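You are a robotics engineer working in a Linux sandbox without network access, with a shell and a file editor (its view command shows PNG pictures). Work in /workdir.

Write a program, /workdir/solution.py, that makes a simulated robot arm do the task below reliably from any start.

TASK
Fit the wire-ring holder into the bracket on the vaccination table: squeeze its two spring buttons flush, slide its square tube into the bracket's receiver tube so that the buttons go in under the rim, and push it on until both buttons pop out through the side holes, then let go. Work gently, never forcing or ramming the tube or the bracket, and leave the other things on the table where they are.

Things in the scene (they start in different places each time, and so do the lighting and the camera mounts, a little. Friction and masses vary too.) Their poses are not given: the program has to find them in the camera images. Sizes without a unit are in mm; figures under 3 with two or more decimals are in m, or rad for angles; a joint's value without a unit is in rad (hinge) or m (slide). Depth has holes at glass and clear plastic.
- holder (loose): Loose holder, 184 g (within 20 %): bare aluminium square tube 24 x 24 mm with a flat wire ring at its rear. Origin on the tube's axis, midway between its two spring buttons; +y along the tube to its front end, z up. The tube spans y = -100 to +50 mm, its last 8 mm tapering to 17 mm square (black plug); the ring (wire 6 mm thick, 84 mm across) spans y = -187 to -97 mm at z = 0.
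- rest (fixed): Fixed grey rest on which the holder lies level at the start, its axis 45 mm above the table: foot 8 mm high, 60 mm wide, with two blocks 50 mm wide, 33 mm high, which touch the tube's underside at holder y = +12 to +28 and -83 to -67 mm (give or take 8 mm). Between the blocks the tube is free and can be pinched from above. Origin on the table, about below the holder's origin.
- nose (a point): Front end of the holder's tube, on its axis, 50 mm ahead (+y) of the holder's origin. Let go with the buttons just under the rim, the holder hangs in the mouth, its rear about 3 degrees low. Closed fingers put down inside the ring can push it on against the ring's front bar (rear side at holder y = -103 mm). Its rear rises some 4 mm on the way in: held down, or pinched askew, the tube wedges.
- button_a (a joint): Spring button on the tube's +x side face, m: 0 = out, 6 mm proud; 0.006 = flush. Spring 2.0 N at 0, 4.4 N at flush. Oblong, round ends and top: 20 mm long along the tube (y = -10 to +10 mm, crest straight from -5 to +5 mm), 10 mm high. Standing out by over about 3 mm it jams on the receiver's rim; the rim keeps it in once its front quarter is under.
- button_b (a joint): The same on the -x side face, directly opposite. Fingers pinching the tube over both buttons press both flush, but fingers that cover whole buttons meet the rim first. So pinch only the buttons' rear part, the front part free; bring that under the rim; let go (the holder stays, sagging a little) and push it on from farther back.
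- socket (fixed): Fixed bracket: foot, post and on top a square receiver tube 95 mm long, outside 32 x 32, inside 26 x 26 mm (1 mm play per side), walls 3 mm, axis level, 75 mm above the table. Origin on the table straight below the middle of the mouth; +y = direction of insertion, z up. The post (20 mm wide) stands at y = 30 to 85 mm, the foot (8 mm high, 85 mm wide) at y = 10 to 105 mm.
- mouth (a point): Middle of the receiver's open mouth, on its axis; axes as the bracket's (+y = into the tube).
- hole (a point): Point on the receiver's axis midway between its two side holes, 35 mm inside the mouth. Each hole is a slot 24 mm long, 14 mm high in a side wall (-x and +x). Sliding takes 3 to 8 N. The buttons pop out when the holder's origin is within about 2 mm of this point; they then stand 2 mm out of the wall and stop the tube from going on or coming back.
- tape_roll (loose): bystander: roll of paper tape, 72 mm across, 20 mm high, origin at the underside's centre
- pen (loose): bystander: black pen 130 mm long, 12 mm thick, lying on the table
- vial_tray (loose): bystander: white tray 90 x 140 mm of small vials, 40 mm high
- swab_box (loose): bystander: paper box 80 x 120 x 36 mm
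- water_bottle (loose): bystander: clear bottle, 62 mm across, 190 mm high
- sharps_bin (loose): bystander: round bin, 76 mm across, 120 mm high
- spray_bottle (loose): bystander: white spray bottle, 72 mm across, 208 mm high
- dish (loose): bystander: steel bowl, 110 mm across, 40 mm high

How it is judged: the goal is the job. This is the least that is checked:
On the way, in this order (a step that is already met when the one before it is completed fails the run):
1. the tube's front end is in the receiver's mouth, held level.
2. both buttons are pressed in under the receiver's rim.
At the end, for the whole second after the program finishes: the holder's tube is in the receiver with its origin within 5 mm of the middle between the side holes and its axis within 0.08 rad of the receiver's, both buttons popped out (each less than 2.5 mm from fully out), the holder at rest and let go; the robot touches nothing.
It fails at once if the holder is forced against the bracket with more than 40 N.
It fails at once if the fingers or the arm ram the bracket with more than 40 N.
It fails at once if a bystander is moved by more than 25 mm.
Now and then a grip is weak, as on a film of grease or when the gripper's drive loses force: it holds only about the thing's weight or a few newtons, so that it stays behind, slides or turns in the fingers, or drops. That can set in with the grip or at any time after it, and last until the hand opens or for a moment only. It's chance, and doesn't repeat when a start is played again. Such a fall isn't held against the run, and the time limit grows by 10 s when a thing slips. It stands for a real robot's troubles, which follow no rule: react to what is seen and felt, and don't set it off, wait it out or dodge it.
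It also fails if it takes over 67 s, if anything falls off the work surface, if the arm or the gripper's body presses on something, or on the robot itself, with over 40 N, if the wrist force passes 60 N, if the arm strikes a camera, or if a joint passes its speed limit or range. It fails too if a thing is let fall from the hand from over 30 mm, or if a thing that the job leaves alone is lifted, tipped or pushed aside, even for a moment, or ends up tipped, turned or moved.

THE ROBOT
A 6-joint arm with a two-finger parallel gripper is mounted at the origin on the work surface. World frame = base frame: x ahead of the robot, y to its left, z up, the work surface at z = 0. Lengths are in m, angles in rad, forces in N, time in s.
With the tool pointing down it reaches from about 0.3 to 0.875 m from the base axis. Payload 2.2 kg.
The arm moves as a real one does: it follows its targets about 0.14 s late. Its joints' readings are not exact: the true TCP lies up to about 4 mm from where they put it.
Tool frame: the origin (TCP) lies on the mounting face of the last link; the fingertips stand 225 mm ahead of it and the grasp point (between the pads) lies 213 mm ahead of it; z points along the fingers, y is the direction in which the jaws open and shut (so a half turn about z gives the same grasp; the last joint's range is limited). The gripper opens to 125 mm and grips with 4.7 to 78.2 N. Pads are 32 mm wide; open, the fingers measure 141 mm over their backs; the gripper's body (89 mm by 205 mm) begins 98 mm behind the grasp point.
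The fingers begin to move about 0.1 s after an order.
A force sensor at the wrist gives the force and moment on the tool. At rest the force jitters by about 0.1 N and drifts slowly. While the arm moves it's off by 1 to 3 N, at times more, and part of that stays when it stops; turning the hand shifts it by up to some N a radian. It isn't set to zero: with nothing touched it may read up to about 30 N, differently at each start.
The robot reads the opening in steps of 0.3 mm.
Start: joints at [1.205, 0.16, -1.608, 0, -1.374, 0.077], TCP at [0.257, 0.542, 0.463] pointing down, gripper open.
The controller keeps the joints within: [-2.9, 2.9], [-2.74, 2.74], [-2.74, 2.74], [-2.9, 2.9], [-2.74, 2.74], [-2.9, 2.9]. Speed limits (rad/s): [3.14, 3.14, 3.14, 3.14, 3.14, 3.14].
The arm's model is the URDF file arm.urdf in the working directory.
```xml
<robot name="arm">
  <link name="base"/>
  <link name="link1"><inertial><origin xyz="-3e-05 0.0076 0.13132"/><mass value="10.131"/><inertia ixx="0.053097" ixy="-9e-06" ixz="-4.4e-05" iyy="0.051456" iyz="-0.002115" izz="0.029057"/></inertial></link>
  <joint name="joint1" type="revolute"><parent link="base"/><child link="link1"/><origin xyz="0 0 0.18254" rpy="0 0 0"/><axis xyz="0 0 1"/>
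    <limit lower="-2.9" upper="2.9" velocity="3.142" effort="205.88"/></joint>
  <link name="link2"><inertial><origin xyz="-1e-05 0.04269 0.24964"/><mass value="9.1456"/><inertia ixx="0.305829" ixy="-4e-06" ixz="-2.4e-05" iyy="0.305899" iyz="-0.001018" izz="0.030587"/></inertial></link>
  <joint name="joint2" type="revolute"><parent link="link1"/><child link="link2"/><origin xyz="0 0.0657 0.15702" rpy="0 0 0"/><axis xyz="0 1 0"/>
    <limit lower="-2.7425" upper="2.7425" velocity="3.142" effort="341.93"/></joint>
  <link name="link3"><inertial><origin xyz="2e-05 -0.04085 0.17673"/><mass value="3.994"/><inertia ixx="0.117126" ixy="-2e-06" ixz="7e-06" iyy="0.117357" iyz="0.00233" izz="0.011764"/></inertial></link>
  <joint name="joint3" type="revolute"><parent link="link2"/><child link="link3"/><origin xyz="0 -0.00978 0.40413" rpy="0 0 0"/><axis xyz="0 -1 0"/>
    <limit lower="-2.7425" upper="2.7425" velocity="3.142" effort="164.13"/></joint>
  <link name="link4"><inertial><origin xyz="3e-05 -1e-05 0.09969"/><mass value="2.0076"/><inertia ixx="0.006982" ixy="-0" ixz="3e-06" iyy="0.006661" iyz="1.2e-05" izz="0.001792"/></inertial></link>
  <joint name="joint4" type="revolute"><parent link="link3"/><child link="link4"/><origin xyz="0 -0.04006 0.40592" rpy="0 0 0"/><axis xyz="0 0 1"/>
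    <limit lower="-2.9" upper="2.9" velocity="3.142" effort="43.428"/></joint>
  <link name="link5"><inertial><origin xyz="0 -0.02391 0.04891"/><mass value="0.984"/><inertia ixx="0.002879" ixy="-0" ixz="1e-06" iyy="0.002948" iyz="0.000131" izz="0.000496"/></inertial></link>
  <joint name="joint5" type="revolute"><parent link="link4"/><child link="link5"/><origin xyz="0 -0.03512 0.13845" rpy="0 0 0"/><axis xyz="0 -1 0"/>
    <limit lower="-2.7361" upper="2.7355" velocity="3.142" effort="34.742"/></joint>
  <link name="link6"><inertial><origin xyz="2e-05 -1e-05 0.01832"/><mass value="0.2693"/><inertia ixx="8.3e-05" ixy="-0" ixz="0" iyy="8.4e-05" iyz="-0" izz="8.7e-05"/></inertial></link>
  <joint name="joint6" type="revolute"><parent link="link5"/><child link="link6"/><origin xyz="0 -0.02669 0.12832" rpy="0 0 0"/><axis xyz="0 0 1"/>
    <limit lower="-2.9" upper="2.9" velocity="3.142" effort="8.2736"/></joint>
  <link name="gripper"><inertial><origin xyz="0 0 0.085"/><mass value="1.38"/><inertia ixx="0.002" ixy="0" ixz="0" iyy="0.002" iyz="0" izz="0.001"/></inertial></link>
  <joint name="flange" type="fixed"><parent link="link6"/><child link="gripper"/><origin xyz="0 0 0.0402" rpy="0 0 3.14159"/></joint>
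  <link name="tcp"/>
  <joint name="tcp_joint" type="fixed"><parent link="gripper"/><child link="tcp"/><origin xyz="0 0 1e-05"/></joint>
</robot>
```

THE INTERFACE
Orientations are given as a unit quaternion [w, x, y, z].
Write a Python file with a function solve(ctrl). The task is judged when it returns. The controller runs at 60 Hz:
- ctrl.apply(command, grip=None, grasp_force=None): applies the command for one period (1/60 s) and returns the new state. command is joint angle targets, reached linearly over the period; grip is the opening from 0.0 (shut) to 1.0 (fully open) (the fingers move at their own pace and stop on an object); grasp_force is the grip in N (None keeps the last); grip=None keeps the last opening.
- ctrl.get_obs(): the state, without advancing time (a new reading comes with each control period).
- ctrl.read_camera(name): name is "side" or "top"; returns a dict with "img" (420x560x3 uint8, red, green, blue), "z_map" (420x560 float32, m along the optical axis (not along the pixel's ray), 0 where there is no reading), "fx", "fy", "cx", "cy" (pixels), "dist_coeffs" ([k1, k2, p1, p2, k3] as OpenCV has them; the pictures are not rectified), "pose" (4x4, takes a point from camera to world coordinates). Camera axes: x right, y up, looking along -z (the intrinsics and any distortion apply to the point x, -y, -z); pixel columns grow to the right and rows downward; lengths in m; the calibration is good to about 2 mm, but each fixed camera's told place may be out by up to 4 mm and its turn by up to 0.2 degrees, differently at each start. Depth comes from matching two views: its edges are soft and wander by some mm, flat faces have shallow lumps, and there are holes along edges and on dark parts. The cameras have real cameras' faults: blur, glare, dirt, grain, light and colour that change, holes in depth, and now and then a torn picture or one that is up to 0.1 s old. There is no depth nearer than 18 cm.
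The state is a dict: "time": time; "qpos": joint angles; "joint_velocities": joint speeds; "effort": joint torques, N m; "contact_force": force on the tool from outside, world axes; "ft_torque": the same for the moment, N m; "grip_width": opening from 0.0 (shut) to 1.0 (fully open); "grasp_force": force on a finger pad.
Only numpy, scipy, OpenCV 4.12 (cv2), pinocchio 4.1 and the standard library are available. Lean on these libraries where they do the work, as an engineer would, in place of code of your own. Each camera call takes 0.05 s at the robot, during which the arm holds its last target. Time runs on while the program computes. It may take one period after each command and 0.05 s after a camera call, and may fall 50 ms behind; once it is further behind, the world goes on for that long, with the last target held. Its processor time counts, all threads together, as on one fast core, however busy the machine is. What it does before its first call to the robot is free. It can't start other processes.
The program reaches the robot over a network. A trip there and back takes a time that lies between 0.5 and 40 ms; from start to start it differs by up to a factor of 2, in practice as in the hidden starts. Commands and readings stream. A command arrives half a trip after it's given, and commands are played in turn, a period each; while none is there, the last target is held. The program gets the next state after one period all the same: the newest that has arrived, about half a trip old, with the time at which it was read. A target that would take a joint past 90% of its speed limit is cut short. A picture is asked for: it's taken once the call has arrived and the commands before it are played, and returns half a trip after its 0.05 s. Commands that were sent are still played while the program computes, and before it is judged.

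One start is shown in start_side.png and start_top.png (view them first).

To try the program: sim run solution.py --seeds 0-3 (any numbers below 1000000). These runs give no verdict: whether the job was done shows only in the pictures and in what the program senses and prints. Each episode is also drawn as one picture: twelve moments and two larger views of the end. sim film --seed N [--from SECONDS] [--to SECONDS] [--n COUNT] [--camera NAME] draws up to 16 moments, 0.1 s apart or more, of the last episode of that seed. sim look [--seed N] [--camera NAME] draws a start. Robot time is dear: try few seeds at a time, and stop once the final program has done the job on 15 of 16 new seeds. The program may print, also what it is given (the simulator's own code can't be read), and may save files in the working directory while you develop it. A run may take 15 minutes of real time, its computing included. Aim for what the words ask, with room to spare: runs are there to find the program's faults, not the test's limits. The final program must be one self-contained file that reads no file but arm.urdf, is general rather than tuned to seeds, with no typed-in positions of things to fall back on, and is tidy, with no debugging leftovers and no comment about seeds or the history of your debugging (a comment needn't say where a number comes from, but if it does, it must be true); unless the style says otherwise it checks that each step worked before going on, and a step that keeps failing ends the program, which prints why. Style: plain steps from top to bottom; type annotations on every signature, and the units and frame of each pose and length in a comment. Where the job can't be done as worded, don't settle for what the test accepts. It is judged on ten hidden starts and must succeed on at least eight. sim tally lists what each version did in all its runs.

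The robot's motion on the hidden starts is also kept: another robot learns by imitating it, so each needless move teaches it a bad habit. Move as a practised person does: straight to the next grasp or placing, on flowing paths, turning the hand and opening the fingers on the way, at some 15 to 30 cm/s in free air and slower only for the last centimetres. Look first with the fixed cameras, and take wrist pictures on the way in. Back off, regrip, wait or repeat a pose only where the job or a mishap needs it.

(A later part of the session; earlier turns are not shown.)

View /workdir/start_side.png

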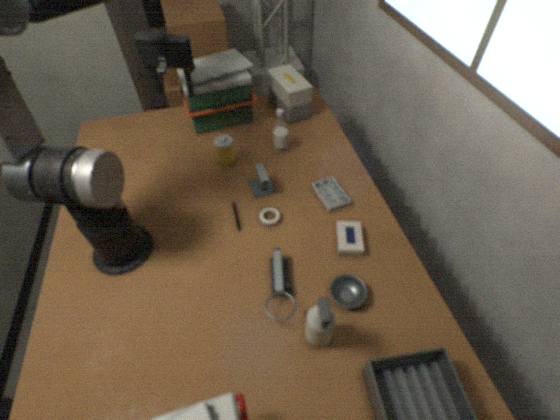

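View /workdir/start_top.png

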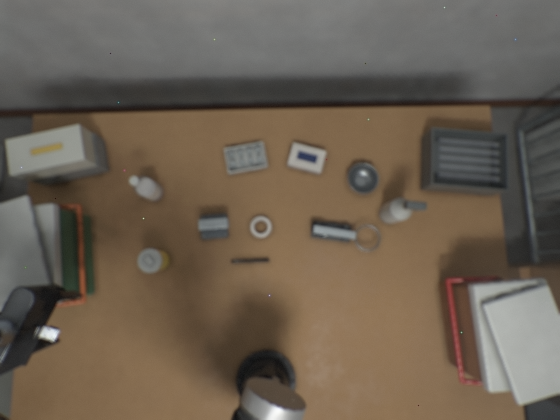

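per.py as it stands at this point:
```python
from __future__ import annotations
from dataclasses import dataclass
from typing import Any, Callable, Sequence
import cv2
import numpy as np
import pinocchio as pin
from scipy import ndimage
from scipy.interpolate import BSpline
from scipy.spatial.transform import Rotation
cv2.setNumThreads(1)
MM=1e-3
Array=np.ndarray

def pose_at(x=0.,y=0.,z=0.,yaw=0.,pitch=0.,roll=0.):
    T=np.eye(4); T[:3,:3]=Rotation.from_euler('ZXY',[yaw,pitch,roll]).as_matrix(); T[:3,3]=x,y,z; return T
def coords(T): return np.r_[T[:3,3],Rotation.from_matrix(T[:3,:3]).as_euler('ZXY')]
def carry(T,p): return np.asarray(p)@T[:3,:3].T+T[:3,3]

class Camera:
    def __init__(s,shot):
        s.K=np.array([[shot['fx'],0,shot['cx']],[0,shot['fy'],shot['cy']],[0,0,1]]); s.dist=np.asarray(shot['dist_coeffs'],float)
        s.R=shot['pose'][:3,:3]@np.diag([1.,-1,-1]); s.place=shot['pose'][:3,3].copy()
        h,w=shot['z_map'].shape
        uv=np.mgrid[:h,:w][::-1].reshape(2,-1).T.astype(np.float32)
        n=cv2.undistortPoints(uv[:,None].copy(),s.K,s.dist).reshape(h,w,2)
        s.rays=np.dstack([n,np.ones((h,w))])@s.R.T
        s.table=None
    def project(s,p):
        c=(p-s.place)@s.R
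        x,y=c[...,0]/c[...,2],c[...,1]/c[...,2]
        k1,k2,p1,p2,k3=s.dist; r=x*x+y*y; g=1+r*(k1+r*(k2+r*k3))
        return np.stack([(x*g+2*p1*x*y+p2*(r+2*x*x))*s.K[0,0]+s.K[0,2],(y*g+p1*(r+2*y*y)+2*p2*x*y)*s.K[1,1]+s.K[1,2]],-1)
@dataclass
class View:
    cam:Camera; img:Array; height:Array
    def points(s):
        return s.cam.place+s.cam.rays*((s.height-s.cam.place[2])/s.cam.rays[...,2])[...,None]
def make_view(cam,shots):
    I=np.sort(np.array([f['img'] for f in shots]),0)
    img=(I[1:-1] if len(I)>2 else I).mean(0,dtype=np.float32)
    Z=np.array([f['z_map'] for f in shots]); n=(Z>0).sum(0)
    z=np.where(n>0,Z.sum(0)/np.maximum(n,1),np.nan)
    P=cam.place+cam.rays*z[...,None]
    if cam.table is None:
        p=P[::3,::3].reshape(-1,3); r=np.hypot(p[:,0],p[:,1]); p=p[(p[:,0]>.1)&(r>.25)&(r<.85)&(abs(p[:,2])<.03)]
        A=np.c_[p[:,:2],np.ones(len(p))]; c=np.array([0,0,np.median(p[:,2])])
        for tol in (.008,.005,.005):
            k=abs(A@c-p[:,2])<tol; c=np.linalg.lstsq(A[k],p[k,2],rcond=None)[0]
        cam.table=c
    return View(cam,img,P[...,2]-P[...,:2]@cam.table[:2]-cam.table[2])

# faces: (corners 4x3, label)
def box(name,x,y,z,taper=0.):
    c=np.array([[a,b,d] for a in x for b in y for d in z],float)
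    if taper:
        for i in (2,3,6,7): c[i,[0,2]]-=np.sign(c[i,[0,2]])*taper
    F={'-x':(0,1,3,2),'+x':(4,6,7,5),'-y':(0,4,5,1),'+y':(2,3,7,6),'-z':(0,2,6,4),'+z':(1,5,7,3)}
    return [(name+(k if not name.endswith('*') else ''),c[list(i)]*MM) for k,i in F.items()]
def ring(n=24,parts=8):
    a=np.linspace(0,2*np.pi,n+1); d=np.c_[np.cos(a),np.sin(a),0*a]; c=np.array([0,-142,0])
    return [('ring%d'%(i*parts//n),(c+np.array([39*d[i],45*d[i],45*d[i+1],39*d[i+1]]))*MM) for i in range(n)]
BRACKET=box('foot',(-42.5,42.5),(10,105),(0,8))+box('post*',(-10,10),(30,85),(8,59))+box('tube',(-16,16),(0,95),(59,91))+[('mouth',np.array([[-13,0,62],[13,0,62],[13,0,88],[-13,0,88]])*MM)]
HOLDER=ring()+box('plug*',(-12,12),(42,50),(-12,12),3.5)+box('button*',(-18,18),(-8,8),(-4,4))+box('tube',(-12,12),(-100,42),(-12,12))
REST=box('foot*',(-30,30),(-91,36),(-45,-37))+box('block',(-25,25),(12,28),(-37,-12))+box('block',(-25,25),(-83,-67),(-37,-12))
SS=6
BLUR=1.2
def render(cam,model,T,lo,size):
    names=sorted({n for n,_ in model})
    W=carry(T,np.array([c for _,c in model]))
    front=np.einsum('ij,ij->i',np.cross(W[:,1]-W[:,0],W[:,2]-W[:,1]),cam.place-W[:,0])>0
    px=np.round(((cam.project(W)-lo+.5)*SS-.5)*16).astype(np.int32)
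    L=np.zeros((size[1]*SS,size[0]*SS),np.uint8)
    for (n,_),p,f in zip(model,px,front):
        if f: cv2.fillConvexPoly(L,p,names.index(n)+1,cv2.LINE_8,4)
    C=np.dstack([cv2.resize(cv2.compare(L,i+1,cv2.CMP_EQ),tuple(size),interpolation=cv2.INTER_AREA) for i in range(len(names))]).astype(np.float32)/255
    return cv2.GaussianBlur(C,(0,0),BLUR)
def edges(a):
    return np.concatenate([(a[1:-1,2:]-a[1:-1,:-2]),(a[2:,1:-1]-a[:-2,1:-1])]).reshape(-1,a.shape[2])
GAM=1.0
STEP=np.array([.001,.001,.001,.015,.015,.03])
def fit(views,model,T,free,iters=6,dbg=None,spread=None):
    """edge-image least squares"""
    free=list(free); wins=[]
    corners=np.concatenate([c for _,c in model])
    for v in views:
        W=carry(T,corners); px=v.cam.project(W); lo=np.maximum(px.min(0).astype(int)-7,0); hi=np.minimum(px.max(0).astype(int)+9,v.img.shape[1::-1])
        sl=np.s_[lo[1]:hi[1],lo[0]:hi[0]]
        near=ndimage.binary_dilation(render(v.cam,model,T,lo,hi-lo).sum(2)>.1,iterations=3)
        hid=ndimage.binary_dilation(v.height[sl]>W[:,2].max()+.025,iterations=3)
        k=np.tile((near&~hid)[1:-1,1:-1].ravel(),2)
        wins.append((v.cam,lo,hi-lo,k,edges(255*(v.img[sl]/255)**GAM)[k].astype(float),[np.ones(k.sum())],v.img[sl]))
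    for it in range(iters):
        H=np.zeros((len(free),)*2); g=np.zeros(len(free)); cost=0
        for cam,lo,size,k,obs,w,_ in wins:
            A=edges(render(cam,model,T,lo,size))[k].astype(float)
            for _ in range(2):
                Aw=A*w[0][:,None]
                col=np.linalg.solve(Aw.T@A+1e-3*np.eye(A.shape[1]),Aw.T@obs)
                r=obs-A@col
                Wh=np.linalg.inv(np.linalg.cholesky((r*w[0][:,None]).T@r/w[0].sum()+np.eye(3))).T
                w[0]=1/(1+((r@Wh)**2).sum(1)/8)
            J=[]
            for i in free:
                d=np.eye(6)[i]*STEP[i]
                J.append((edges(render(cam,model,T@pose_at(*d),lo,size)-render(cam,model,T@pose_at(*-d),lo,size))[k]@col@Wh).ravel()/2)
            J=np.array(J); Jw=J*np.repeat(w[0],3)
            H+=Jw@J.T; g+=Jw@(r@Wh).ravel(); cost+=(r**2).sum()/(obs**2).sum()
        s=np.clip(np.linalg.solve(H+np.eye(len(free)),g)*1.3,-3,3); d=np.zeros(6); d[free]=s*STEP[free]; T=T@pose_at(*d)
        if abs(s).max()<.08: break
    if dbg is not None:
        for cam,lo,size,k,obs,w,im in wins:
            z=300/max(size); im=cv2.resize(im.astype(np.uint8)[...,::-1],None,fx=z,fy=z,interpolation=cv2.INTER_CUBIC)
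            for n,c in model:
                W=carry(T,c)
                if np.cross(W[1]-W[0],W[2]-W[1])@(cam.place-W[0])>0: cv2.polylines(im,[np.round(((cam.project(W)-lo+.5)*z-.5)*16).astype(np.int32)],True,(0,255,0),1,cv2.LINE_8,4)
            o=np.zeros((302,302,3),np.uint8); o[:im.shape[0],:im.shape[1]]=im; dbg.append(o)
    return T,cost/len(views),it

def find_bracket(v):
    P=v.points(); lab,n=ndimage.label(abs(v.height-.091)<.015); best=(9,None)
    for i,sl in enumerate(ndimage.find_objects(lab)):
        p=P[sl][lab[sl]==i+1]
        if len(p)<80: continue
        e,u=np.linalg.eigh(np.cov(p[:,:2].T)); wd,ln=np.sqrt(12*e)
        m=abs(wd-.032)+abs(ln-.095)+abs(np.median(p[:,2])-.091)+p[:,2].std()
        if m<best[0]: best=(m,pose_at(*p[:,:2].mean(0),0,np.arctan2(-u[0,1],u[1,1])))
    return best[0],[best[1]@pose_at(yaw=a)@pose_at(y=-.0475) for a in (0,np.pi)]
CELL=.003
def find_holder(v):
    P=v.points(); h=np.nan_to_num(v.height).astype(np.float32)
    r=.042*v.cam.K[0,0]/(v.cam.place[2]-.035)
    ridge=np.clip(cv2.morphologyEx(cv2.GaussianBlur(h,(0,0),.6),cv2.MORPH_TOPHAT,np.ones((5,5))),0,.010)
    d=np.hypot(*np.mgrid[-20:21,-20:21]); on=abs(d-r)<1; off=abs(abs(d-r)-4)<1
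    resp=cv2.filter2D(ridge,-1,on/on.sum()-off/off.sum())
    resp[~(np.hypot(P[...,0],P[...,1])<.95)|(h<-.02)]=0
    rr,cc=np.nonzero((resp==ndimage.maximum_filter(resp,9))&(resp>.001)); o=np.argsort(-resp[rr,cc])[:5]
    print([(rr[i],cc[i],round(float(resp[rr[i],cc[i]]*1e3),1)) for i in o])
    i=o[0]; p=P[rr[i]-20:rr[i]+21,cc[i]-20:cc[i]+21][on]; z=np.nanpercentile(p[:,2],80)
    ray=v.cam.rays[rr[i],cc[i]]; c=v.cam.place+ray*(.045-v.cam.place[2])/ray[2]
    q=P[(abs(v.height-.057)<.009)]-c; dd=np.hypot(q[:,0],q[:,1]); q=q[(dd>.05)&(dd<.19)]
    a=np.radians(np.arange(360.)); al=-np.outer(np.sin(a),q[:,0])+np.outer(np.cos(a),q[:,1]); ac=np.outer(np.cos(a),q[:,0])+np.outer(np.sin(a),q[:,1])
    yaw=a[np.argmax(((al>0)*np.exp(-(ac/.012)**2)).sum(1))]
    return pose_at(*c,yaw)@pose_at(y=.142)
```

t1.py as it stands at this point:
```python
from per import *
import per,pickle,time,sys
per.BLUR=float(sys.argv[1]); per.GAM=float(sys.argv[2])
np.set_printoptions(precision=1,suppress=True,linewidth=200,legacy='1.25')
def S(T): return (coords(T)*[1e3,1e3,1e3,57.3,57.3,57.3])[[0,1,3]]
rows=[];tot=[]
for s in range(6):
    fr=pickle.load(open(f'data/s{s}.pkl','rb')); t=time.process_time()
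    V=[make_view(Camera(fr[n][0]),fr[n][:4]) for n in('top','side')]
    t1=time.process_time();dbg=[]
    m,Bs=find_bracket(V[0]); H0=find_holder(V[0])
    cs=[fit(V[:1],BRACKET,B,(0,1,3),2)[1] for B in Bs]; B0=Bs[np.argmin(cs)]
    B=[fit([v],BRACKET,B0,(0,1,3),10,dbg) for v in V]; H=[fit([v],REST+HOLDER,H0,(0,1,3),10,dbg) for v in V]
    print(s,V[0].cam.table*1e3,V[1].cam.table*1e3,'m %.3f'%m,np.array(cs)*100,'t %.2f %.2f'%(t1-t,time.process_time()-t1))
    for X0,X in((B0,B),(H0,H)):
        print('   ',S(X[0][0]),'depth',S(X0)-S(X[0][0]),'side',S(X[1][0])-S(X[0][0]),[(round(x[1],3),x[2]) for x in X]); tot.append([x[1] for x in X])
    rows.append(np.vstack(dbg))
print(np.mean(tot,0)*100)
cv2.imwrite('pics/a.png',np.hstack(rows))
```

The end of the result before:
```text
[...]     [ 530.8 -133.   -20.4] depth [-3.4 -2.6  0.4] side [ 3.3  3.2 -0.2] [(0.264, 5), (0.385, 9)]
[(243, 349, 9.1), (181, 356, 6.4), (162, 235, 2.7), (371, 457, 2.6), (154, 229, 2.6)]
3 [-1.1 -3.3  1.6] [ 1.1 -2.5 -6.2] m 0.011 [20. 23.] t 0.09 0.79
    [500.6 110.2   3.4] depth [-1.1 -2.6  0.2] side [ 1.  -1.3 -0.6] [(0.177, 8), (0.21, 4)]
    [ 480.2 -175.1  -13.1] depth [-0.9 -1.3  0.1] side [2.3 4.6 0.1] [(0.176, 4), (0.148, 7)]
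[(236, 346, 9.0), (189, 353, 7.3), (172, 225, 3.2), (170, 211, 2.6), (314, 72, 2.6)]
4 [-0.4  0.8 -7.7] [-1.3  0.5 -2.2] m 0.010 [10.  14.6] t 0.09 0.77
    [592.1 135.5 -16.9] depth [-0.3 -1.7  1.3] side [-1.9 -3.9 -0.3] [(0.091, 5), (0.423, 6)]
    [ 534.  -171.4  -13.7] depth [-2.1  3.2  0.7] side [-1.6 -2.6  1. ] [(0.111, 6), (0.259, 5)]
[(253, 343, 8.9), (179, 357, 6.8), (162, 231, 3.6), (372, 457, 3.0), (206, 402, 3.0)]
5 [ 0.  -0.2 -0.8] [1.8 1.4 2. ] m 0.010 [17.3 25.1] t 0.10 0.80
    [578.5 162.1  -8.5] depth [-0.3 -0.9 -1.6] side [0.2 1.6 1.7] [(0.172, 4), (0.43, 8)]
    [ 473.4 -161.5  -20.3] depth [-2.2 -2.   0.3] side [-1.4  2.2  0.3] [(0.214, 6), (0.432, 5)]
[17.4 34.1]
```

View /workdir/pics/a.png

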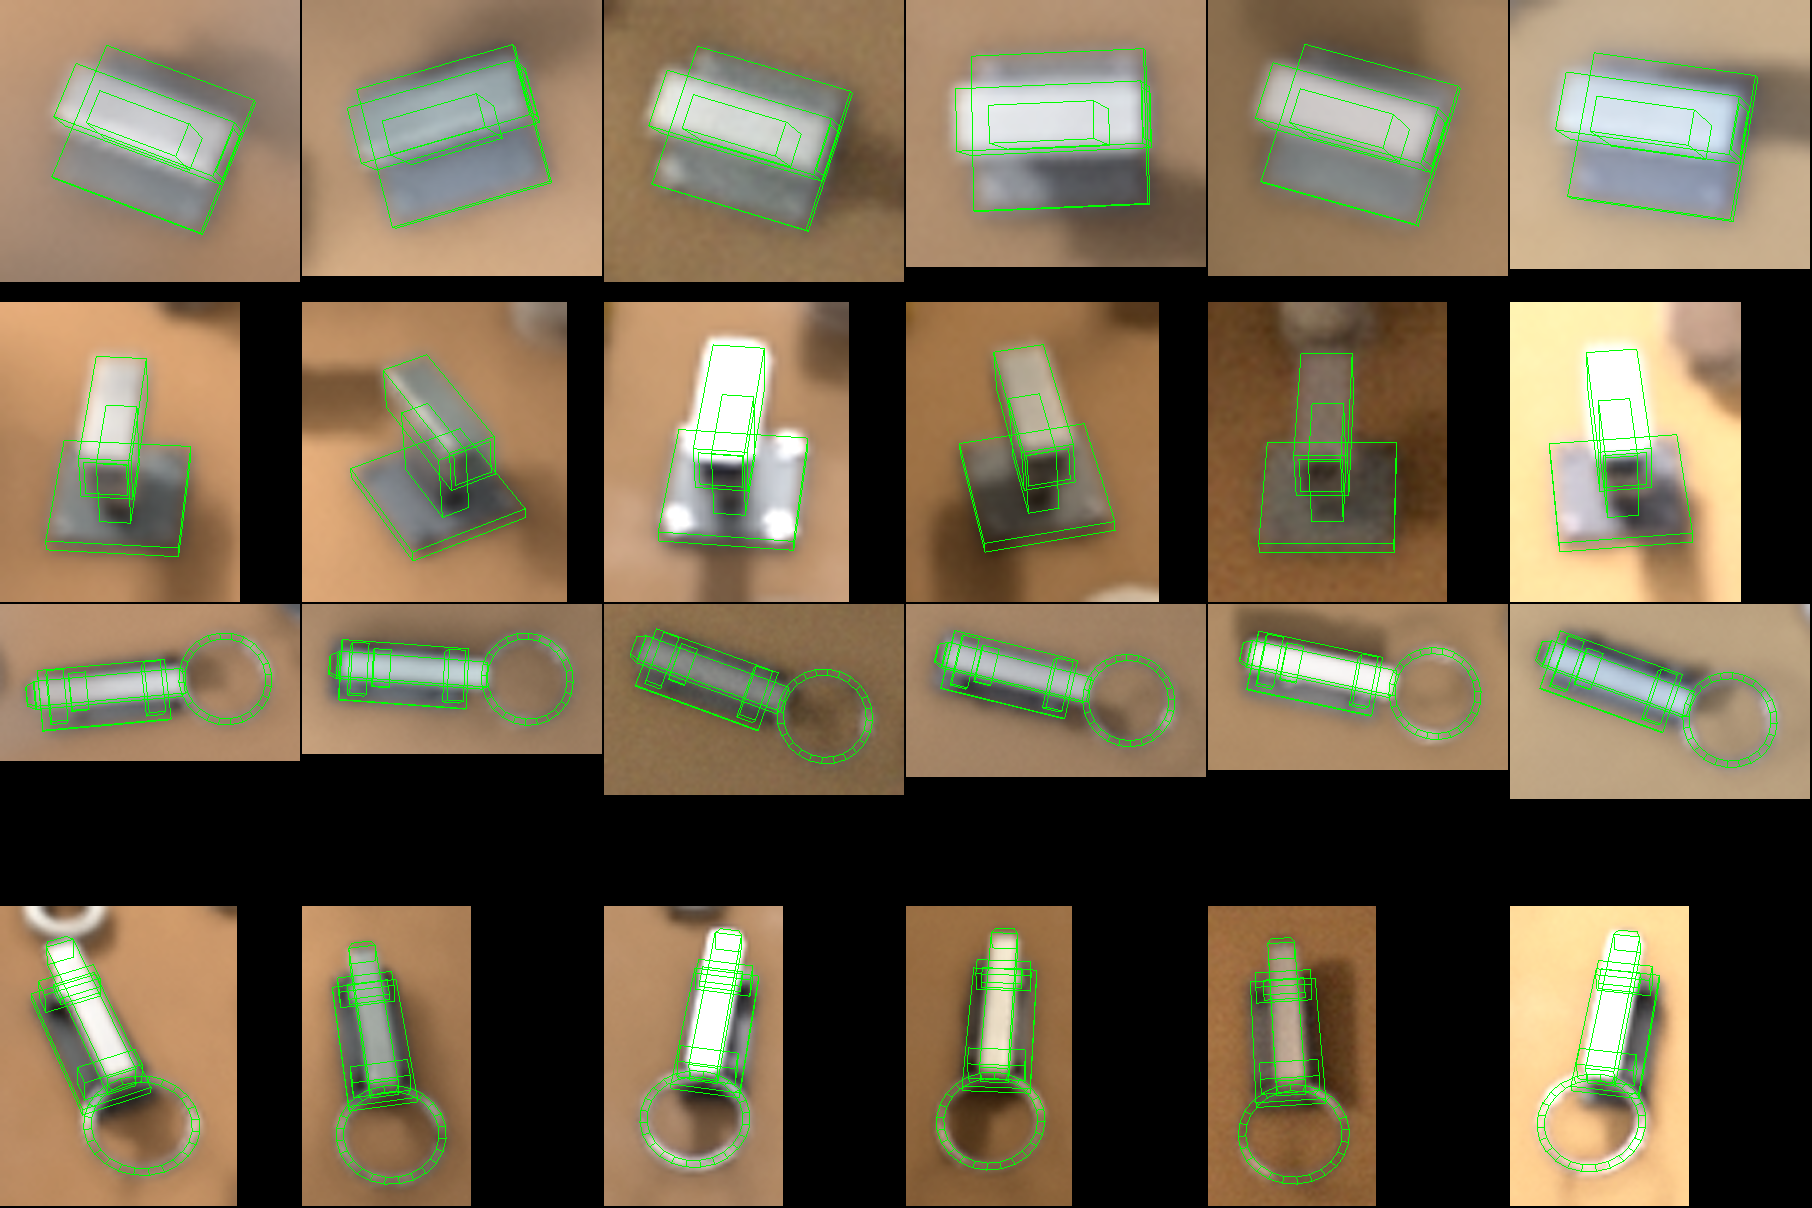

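```bash
cd /workdir; python3 - <<'E'
s=open('per.py').read()
a=s.index('SS=6'); b=s.index('def find_bracket')
s=s[:a]+'''SS=5
BLUR=1.25
@dataclass
class Body:
    model:list; pose:Array; free:tuple=()
def render(cam,bodies,lo,size):
    L=np.zeros((size[1]*SS,size[0]*SS),np.uint8); names={}
    for b in bodies:
        W=carry(b.pose,np.array([c for _,c in b.model]))
        front=np.einsum('ij,ij->i',np.cross(W[:,1]-W[:,0],W[:,2]-W[:,1]),cam.place-W[:,0])>0
        px=np.round(((cam.project(W)-lo+.5)*SS-.5)*16).astype(np.int32)
        for (n,_),p,f in zip(b.model,px,front):
            l=names.setdefault(n,len(names)+1)
            if f: cv2.fillConvexPoly(L,p,l,cv2.LINE_8,4)
    C=np.dstack([cv2.resize(cv2.compare(L,i,cv2.CMP_EQ),tuple(size),interpolation=cv2.INTER_AREA) for i in names.values()]).astype(np.float32)/255
    return cv2.GaussianBlur(C,(0,0),BLUR)
def edges(a):
    return np.concatenate([(a[1:-1,2:]-a[1:-1,:-2]),(a[2:,1:-1]-a[:-2,1:-1])]).reshape(-1,a.shape[2])
CH=[0,1,2,3]
STEP=np.array([.001,.001,.001,.015,.015,.03])
def fit(views,bodies,iters=6,dbg=None):
    wins=[]; par=[(b,i) for b in bodies for i in b.free]; live=[b for b in bodies if b.free]
    W=np.concatenate([carry(b.pose,c) for b in live for _,c in b.model])
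    for v in views:
        px=v.cam.project(W); lo=np.maximum(px.min(0).astype(int)-7,0); hi=np.minimum(px.max(0).astype(int)+9,v.img.shape[1::-1])
        sl=np.s_[lo[1]:hi[1],lo[0]:hi[0]]
        near=ndimage.binary_dilation(render(v.cam,live,lo,hi-lo).sum(2)>.1,iterations=3)
        h=v.height[sl]
        hid=ndimage.binary_dilation(h>W[:,2].max()+.025,iterations=4)
        k=np.tile((near&~hid)[1:-1,1:-1].ravel(),2)
        h=cv2.GaussianBlur(np.nan_to_num(h),(0,0),1.)/(cv2.GaussianBlur(np.isfinite(h)*1.,(0,0),1.)+1e-9)
        wins.append((v.cam,lo,hi-lo,k,edges(np.dstack([255*(v.img[sl]/255)**2.2,h/MM])[...,CH])[k].astype(float),[np.ones(k.sum())],v.img[sl]))
    for it in range(iters):
        H=np.eye(len(par)); g=np.zeros(len(par)); cost=0
        for cam,lo,size,k,obs,w,_ in wins:
            A=edges(render(cam,bodies,lo,size))[k].astype(float)
            for _ in range(2):
                Aw=A*w[0][:,None]
                col=np.linalg.solve(Aw.T@A+1e-2*np.eye(A.shape[1]),Aw.T@obs)
                r=obs-A@col
                Wh=np.linalg.inv(np.linalg.cholesky((r*w[0][:,None]).T@r/w[0].sum()+np.eye(len(CH)))).T
                w[0]=1/(1+((r@Wh)**2).sum(1)/12)
            J=[]
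            for b,i in par:
                d=np.eye(6)[i]*STEP[i]; T=b.pose
                b.pose=T@pose_at(*d); p=render(cam,bodies,lo,size); b.pose=T@pose_at(*-d); m=render(cam,bodies,lo,size); b.pose=T
                J.append((edges(p-m)[k]@col@Wh).ravel()/2)
            J=np.array(J); Jw=J*np.repeat(w[0],len(CH))
            H+=Jw@J.T; g+=Jw@(r@Wh).ravel(); cost+=((r@Wh)**2).sum()/((obs@Wh)**2).sum()
        s=np.clip(np.linalg.solve(H,g)*1.4,-3,3)
        for (b,i),x in zip(par,s): b.pose=b.pose@pose_at(*np.eye(6)[i]*STEP[i]*x)
        if abs(s).max()<.08: break
    if dbg is not None:
        for cam,lo,size,k,obs,w,im in wins:
            z=300/max(size); im=cv2.resize(im.astype(np.uint8)[...,::-1],None,fx=z,fy=z,interpolation=cv2.INTER_CUBIC)
            for b in bodies[-1:]:
              for n,c in b.model:
                W=carry(b.pose,c)
                if np.cross(W[1]-W[0],W[2]-W[1])@(cam.place-W[0])>0: cv2.polylines(im,[np.round(((cam.project(W)-lo+.5)*z-.5)*16).astype(np.int32)],True,(0,255,0),1,cv2.LINE_8,4)
            o=np.zeros((302,302,3),np.uint8); o[:im.shape[0],:im.shape[1]]=im; dbg.append(o)
    return bodies[-1].pose,cost/len(views),it

'''+s[b:]
s=s.replace("    print([(rr","    #print([(rr").replace("box('tube',(-16","box('receiver',(-16")
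open('per.py','w').write(s)
s=open('t1.py').read()
s=s.replace("per.BLUR=float(sys.argv[1]); per.GAM=float(sys.argv[2])","per.CH=eval(sys.argv[1])")
s=s.replace("BRACKET,B,(0,1,3)","[Body(BRACKET,B,(0,1,3))]").replace("BRACKET,B0,(0,1,3)","[Body(BRACKET,B0,(0,1,3))]").replace("REST+HOLDER,H0,(0,1,3)","[Body(REST,H0,(0,1,3)),Body(HOLDER,H0,(0,1,3))]")
open('t1.py','w').write(s)
E
export OMP_NUM_THREADS=1 OPENBLAS_NUM_THREADS=1; for c in [0,1,2] [3] [0,1,2,3]; do echo $c; python3 t1.py $c; done
cat per.py > e1.py; cat >> e1.py <<'E'
import pickle
model=pin.buildModelFromUrdf('arm.urdf'); data=model.createData(); fid=model.getFrameId('tcp')
def fk(q):
    pin.framesForwardKinematics(model,data,q); return data.oMf[fid].homogeneous.copy()
def ik(T,q):
    for _ in range(3):
        e=pin.log6(np.linalg.inv(fk(q))@T).vector
        q=q+np.linalg.solve(pin.computeFrameJacobian(model,data,q,fid),e)
    return q
def solve(ctrl):
    log=[];pics={}
    def look(tag,n=4):
        pics[tag]=({c:[ctrl.read_camera(c) for _ in range(n)] for c in('top','side')},ctrl.get_obs()); return pics[tag][0]
    fr=look('start')
    V=[make_view(Camera(fr[n][0]),fr[n]) for n in fr]; H0=find_holder(V[0])
    H=pose_at(*np.mean([coords(fit([v],[Body(REST,H0,(0,1,3)),Body(HOLDER,H0,(0,1,3))])[0]) for v in V],0))
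    B0=min(find_bracket(V[0])[1],key=lambda B:B[1,3])
    B=pose_at(*np.mean([coords(fit([v],[Body(BRACKET,B0,(0,1,3))])[0]) for v in V],0))
    q=ctrl.get_obs()['qpos'].copy(); print(fk(q),q,ctrl.get_obs()['time'])
    def move(T,dur,g,hold=.6,f=60):
        nonlocal q
        A=fk(q); w=pin.log3(A[:3,:3].T@T[:3,:3])
        for i in range(int((dur+hold)*60)):
            u=min(1,(i+1)/60/dur); s=u**3*(10-15*u+6*u*u); X=np.eye(4); X[:3,:3]=A[:3,:3]@pin.exp3(w*s); X[:3,3]=A[:3,3]*(1-s)+T[:3,3]*s
            q=ik(X,q); log.append((q,g,ctrl.apply(q,g/.125,f)))
    G=np.eye(4); G[:3,:3]=[[0,1,0],[1,0,0],[0,0,-1]]
    if (H@G)[:3,1]@fk(q)[:3,1]<0: G=G@pose_at(yaw=np.pi)
    G[:3,3]=0,-.0185,.213+.004; print(G)
    move(H@pose_at(z=.17)@G,3,.06)
    move(H@pose_at(z=.04)@G,1,.06); look('above')
    move(H@G,.7,.06); look('at')
    move(H@G,.5,0); look('grip')
    move(H@pose_at(z=.03)@G,.7,0); look('lift')
    move(B@pose_at(y=-.068,z=.075)@G,1.5,0); look('pre'); print(q)
    pickle.dump((log,pics,H,B,G),open('data/e1_%.5f.pkl'%fr['top'][0]['pose'][0,3],'wb'))
E
sim run e1.py --seeds 0-1
```

```text
[0,1,2]
0 [-1.4 -0.8  4.2] [-2.2  0.8 -1.3] m 0.014 [20.3 29.6] t 0.12 1.34
    [559.4 114.4 -20.4] depth [-0.3  0.6  0.8] side [-2.7 -4.1  1.1] [(0.198, 9), (0.131, 4)]
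    [ 550.1 -111.4    5.9] depth [-0.8 -2.2  1.1] side [-3.5 -1.9  0.5] [(0.141, 9), (0.213, 9)]
1 [ 0.3  3.2 -0.2] [-1.2  0.1 -0.5] m 0.010 [17.8 35.8] t 0.09 1.08
    [542.6 177.8  17.7] depth [0.5 0.2 0.4] side [ 1.7 -7.3 -0.2] [(0.178, 2), (0.301, 9)]
    [ 499.  -169.2   -3.1] depth [-0.1  0.5  0.1] side [-0.  -6.8  0.1] [(0.084, 7), (0.15, 7)]
2 [-0.   0.7 -2.8] [ 3.6  0.4 -1.8] m 0.013 [16.7 26.2] t 0.09 1.37
    [520.3 118.8 -16.5] depth [ 0.7 -1.7  1.1] side [ 2.   1.3 -0.9] [(0.159, 2), (0.549, 9)]
    [ 529.8 -132.   -20.2] depth [-2.4 -3.7  0.2] side [2.8 3.9 0.3] [(0.191, 9), (0.352, 9)]
3 [-1.1 -3.3  1.6] [ 1.1 -2.5 -6.2] m 0.011 [13.3 19.4] t 0.09 1.34
    [500.2 109.3   2.9] depth [-0.6 -1.8  0.7] side [ 1.7 -0.9  0.2] [(0.12, 8), (0.159, 6)]
    [ 480.1 -174.9  -13. ] depth [-0.7 -1.5  0. ] side [ 4.   2.8 -0.3] [(0.095, 9), (0.128, 9)]
4 [-0.4  0.8 -7.7] [-1.3  0.5 -2.2] m 0.010 [10.1 14.8] t 0.10 0.89
    [591.4 134.8 -16.9] depth [ 0.4 -1.1  1.2] side [-0.9 -4.5 -0.3] [(0.101, 5), (0.359, 9)]
    [ 533.3 -170.5  -13.4] depth [-1.4  2.3  0.4] side [ 0.2 -3.9  0.3] [(0.082, 5), (0.271, 5)]
5 [ 0.  -0.2 -0.8] [1.8 1.4 2. ] m 0.010 [12.9 20.5] t 0.09 1.21
    [577.9 162.1  -8.5] depth [ 0.3 -0.9 -1.6] side [2.  1.4 2.4] [(0.123, 4), (0.314, 9)]
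    [ 472.3 -160.4  -19.9] depth [-1.1 -3.1 -0.1] side [-1.6  1.9  0.5] [(0.1, 6), (0.349, 9)]
[13.1 27.3]
[3]
0 [-1.4 -0.8  4.2] [-2.2  0.8 -1.3] m 0.014 [2.7 3.6] t 0.13 1.31
    [559.7 114.8 -19.4] depth [-0.6  0.2 -0.2] side [ 0.5 -3.8  0.8] [(0.027, 2), (0.032, 3)]
    [ 550.5 -112.6    6.1] depth [-1.2 -1.1  0.9] side [-1.9 -0.   0.1] [(0.075, 9), (0.115, 9)]
1 [ 0.3  3.2 -0.2] [-1.2  0.1 -0.5] m 0.010 [2.4 3.5] t 0.09 0.98
    [544.5 179.3  18.3] depth [-1.5 -1.3 -0.2] side [ 3.2 -6.6  1.5] [(0.021, 3), (0.052, 9)]
    [ 499.1 -170.1   -3.3] depth [-0.2  1.4  0.3] side [ 1.  -6.8  0.1] [(0.064, 8), (0.048, 4)]
2 [-0.   0.7 -2.8] [ 3.6  0.4 -1.8] m 0.013 [3.5 4.4] t 0.11 0.92
    [520.3 117.2 -16. ] depth [ 0.6 -0.1  0.6] side [ 2.   2.3 -0.8] [(0.034, 3), (0.078, 9)]
    [ 529.3 -134.   -20.3] depth [-1.9 -1.6  0.3] side [4.1 3.2 0.3] [(0.092, 5), (0.065, 5)]
3 [-1.1 -3.3  1.6] [ 1.1 -2.5 -6.2] m 0.011 [3.4 4.5] t 0.09 1.08
    [500.  107.4   3.4] depth [-0.4  0.2  0.2] side [ 1.2  1.6 -0. ] [(0.034, 2), (0.022, 3)]
    [ 478.7 -177.2  -12.5] depth [ 0.7  0.8 -0.5] side [ 4.7  3.9 -1.1] [(0.048, 8), (0.044, 7)]
4 [-0.4  0.8 -7.7] [-1.3  0.5 -2.2] m 0.010 [3.8 4.6] t 0.09 1.08
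    [593.1 134.  -15.8] depth [-1.4 -0.3  0.1] side [-0.7  4.6 -2.5] [(0.034, 4), (0.118, 9)]
    [ 532.2 -169.8  -12.9] depth [-0.3  1.6 -0.1] side [ 1.3 -4.1 -0.4] [(0.051, 5), (0.056, 9)]
5 [ 0.  -0.2 -0.8] [1.8 1.4 2. ] m 0.010 [3.  4.3] t 0.09 1.21
    [580.2 162.2  -8.3] depth [-2.1 -0.9 -1.8] side [-1.3  3.8  1.3] [(0.03, 3), (0.046, 6)]
    [ 471.6 -162.3  -20. ] depth [-0.4 -1.2  0. ] side [ 1.6  0.7 -0.1] [(0.046, 7), (0.033, 9)]
[4.6 5.9]
[0,1,2,3]
0 [-1.4 -0.8  4.2] [-2.2  0.8 -1.3] m 0.014 [ 7.8 10.8] t 0.13 1.37
    [559.4 114.7 -19.6] depth [-0.4  0.3  0.1] side [-0.5 -4.2  0.9] [(0.079, 3), (0.081, 4)]
    [ 550.4 -112.     6. ] depth [-1.1 -1.6  1. ] side [-3.6 -1.   0.6] [(0.123, 9), (0.196, 9)]
1 [ 0.3  3.2 -0.2] [-1.2  0.1 -0.5] m 0.010 [ 7.1 10.3] t 0.11 1.23
    [544.3 179.1  18.2] depth [-1.3 -1.1 -0.1] side [ 2.9 -6.9  1.1] [(0.062, 6), (0.134, 7)]
    [ 499.1 -169.8   -3.3] depth [-0.2  1.2  0.3] side [ 0.4 -6.8  0.2] [(0.087, 7), (0.108, 5)]
2 [-0.   0.7 -2.8] [ 3.6  0.4 -1.8] m 0.013 [ 9.  12.2] t 0.11 1.06
    [520.5 117.9 -16.1] depth [ 0.5 -0.7  0.7] side [ 1.7  0.9 -0.6] [(0.091, 2), (0.223, 7)]
    [ 529.4 -133.2  -20.3] depth [-2.  -2.5  0.3] side [3.3 2.7 0.4] [(0.159, 5), (0.2, 6)]
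3 [-1.1 -3.3  1.6] [ 1.1 -2.5 -6.2] m 0.011 [ 7.4 10.4] t 0.09 1.31
    [499.9 108.4   3. ] depth [-0.3 -0.8  0.6] side [1.8 0.4 0.4] [(0.067, 4), (0.061, 4)]
    [ 479.4 -176.7  -12.8] depth [-0.1  0.3 -0.2] side [ 4.3  3.7 -0.8] [(0.09, 9), (0.085, 9)]
4 [-0.4  0.8 -7.7] [-1.3  0.5 -2.2] m 0.010 [6.2 8.9] t 0.10 0.88
    [592.4 134.2 -16.2] depth [-0.6 -0.5  0.5] side [-1.4 -0.5 -2. ] [(0.061, 4), (0.248, 5)]
    [ 533.  -170.2  -13.2] depth [-1.1  2.   0.2] side [ 0.5 -3.8 -0. ] [(0.072, 5), (0.145, 6)]
5 [ 0.  -0.2 -0.8] [1.8 1.4 2. ] m 0.010 [6.8 9.9] t 0.09 1.45
    [579.4 162.1  -8.4] depth [-1.3 -0.9 -1.7] side [-0.4  2.6  1.5] [(0.067, 3), (0.14, 9)]
    [ 471.7 -161.6  -20. ] depth [-0.5 -1.9 -0. ] side [0.6 0.8 0. ] [(0.085, 9), (0.158, 8)]
[ 8.7 14.8]
seed 0: stopped at 15.13 s: the program stopped with an error, or used up its computing time (15.13 s, 1.34 s of it while the program computed)
  peaks (forces smoothed over 0.04 s; joint_speed as a share of its limit): {'wrist_N': 2.41, 'joint_speed': 0.43}
  printed:
    Traceback (most recent call last):
      File "/workdir/e1.py", line 186, in solve
        pickle.dump((log,pics,H,B,G),open('data/e1_%.5f.pkl'%fr['top'][0]['pose'][0,3],'wb'))
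        ~~~~~~~~~~~^^^^^^^^^^^^^^^^^^^^^^^^^^^^^^^^^^^^^^^^^^^^^^^^^^^^^^^^^^^^^^^^^^^^^^^^^^
    OSError: [Errno 27] File too large
    [[ 0.4288623   0.90335032 -0.00594361  0.25565052]
     [ 0.90330681 -0.42890082 -0.00899398  0.5395715 ]
     [-0.01067393 -0.00151173 -0.99994189  0.45773141]
     [ 0.          0.          0.          1.        ]] [ 1.20470036  0.1601311  -1.61812101  0.00237607 -1.37386693  0.07669765] 1.8083
    [[ 0.      1.      0.      0.    ]
     [ 1.      0.      0.     -0.0185]
     [ 0.      0.     -1.      0.217 ]
     [ 0.      0.      0.      1.    ]]
    [ 1.45111848e-01  1.52582281e-01 -1.95518530e+00 -1.42245878e-17
     -1.03382507e+00 -1.08925649e+00]
seed 1: stopped at 14.62 s: the program stopped with an error, or used up its computing time (14.62 s, 0.78 s of it while the program computed)
  peaks (forces smoothed over 0.04 s; joint_speed as a share of its limit): {'wrist_N': 2.72, 'joint_speed': 0.44}
  printed:
    Traceback (most recent call last):
      File "/workdir/e1.py", line 186, in solve
        pickle.dump((log,pics,H,B,G),open('data/e1_%.5f.pkl'%fr['top'][0]['pose'][0,3],'wb'))
        ~~~~~~~~~~~^^^^^^^^^^^^^^^^^^^^^^^^^^^^^^^^^^^^^^^^^^^^^^^^^^^^^^^^^^^^^^^^^^^^^^^^^^
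    OSError: [Errno 27] File too large
    [[ 0.42886285  0.90335003 -0.00594796  0.2556494 ]
     [ 0.90330646 -0.42890142 -0.00900068  0.53957193]
     [-0.01068186 -0.00151277 -0.9999418   0.45772866]
     [ 0.          0.          0.          1.        ]] [ 1.20470191  0.16013553 -1.61812105  0.00237777 -1.37387027  0.0766995 ] 1.25
    [[ 0.      1.      0.      0.    ]
     [ 1.      0.      0.     -0.0185]
     [ 0.      0.     -1.      0.217 ]
     [ 0.      0.      0.      1.    ]]
    [ 2.41211975e-01  2.61222400e-01 -1.82738072e+00  8.82546721e-18
     -1.05298953e+00 -1.64413413e+00]
seed 0 drawn, picture: /workdir/pics/film_8_0.png
seed 1 drawn, picture: /workdir/pics/film_8_1.png
2 run
```

View /workdir/pics/film_8_0.png

```bash
cd /workdir; ls -la data; cat > rec.py <<'E'
import pickle,glob
for f in glob.glob('data/e1_*.pkl'):
    u=pickle._Unpickler(open(f,'rb'))
    try: u.load()
    except Exception as e: print(repr(e))
    print([[type(x).__name__ if not isinstance(x,str) else x for x in m] for m in u.metastack][:4])
    log=u.metastack[1][0]; m=u.metastack[2]; pics={m[i]:m[i+1] for i in range(0,len(m)-1,2) if isinstance(m[i+1],tuple)}
    print(len(log),list(pics)); pickle.dump((log,pics),open(f.replace('e1_','r1_'),'wb'))
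E
python3 rec.py
```

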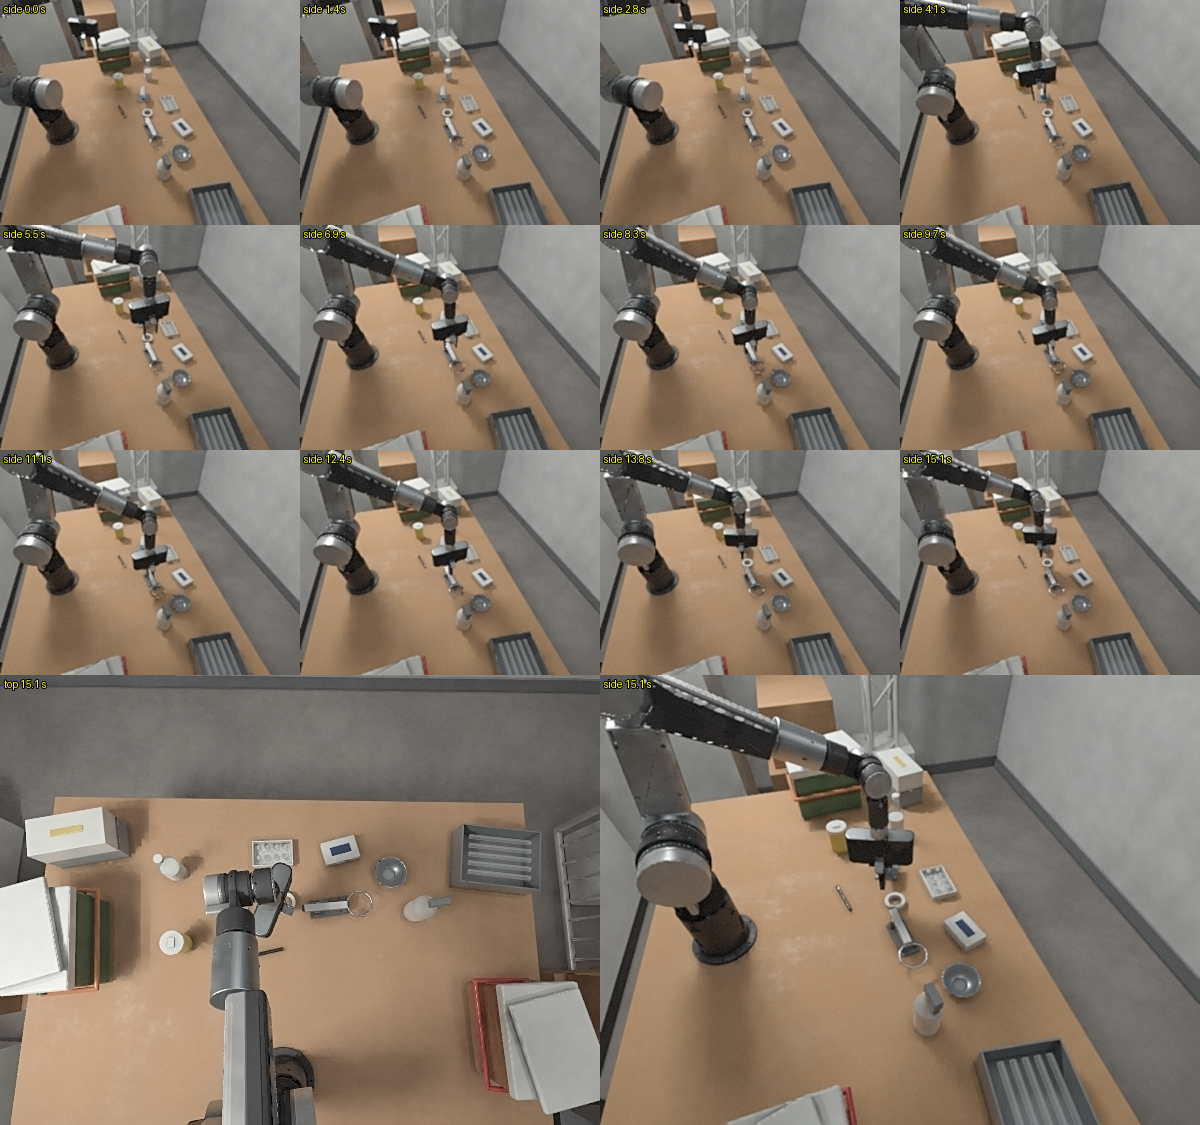

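```text
total 285472
drwxr-xr-x 2 agent agent     4096 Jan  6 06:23 .
drwxr-xr-x 4 agent agent     4096 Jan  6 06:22 ..
-rw-r--r-- 1 agent agent 67108864 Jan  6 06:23 e1_0.37872.pkl
-rw-r--r-- 1 agent agent 67108864 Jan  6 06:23 e1_0.38055.pkl
-rw-r--r-- 1 agent agent 26348732 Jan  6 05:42 s0.pkl
-rw-r--r-- 1 agent agent 26348732 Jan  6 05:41 s1.pkl
-rw-r--r-- 1 agent agent 26348732 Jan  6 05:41 s2.pkl
-rw-r--r-- 1 agent agent 26348732 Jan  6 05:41 s3.pkl
-rw-r--r-- 1 agent agent 26348732 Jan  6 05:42 s4.pkl
-rw-r--r-- 1 agent agent 26348732 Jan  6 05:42 s5.pkl
EOFError()
[[], ['list', 'dict'], ['start', 'tuple', 'above', 'tuple', 'at', 'tuple', 'grip', 'tuple', 'lift', 'tuple', 'pre', 'dict'], ['top', 'list']]
658 ['start', 'above', 'at', 'grip', 'lift']
EOFError()
[[], ['list', 'dict'], ['start', 'tuple', 'above', 'tuple', 'at', 'tuple', 'grip', 'tuple', 'lift', 'tuple', 'pre', 'dict'], ['top', 'list']]
658 ['start', 'above', 'at', 'grip', 'lift']
```

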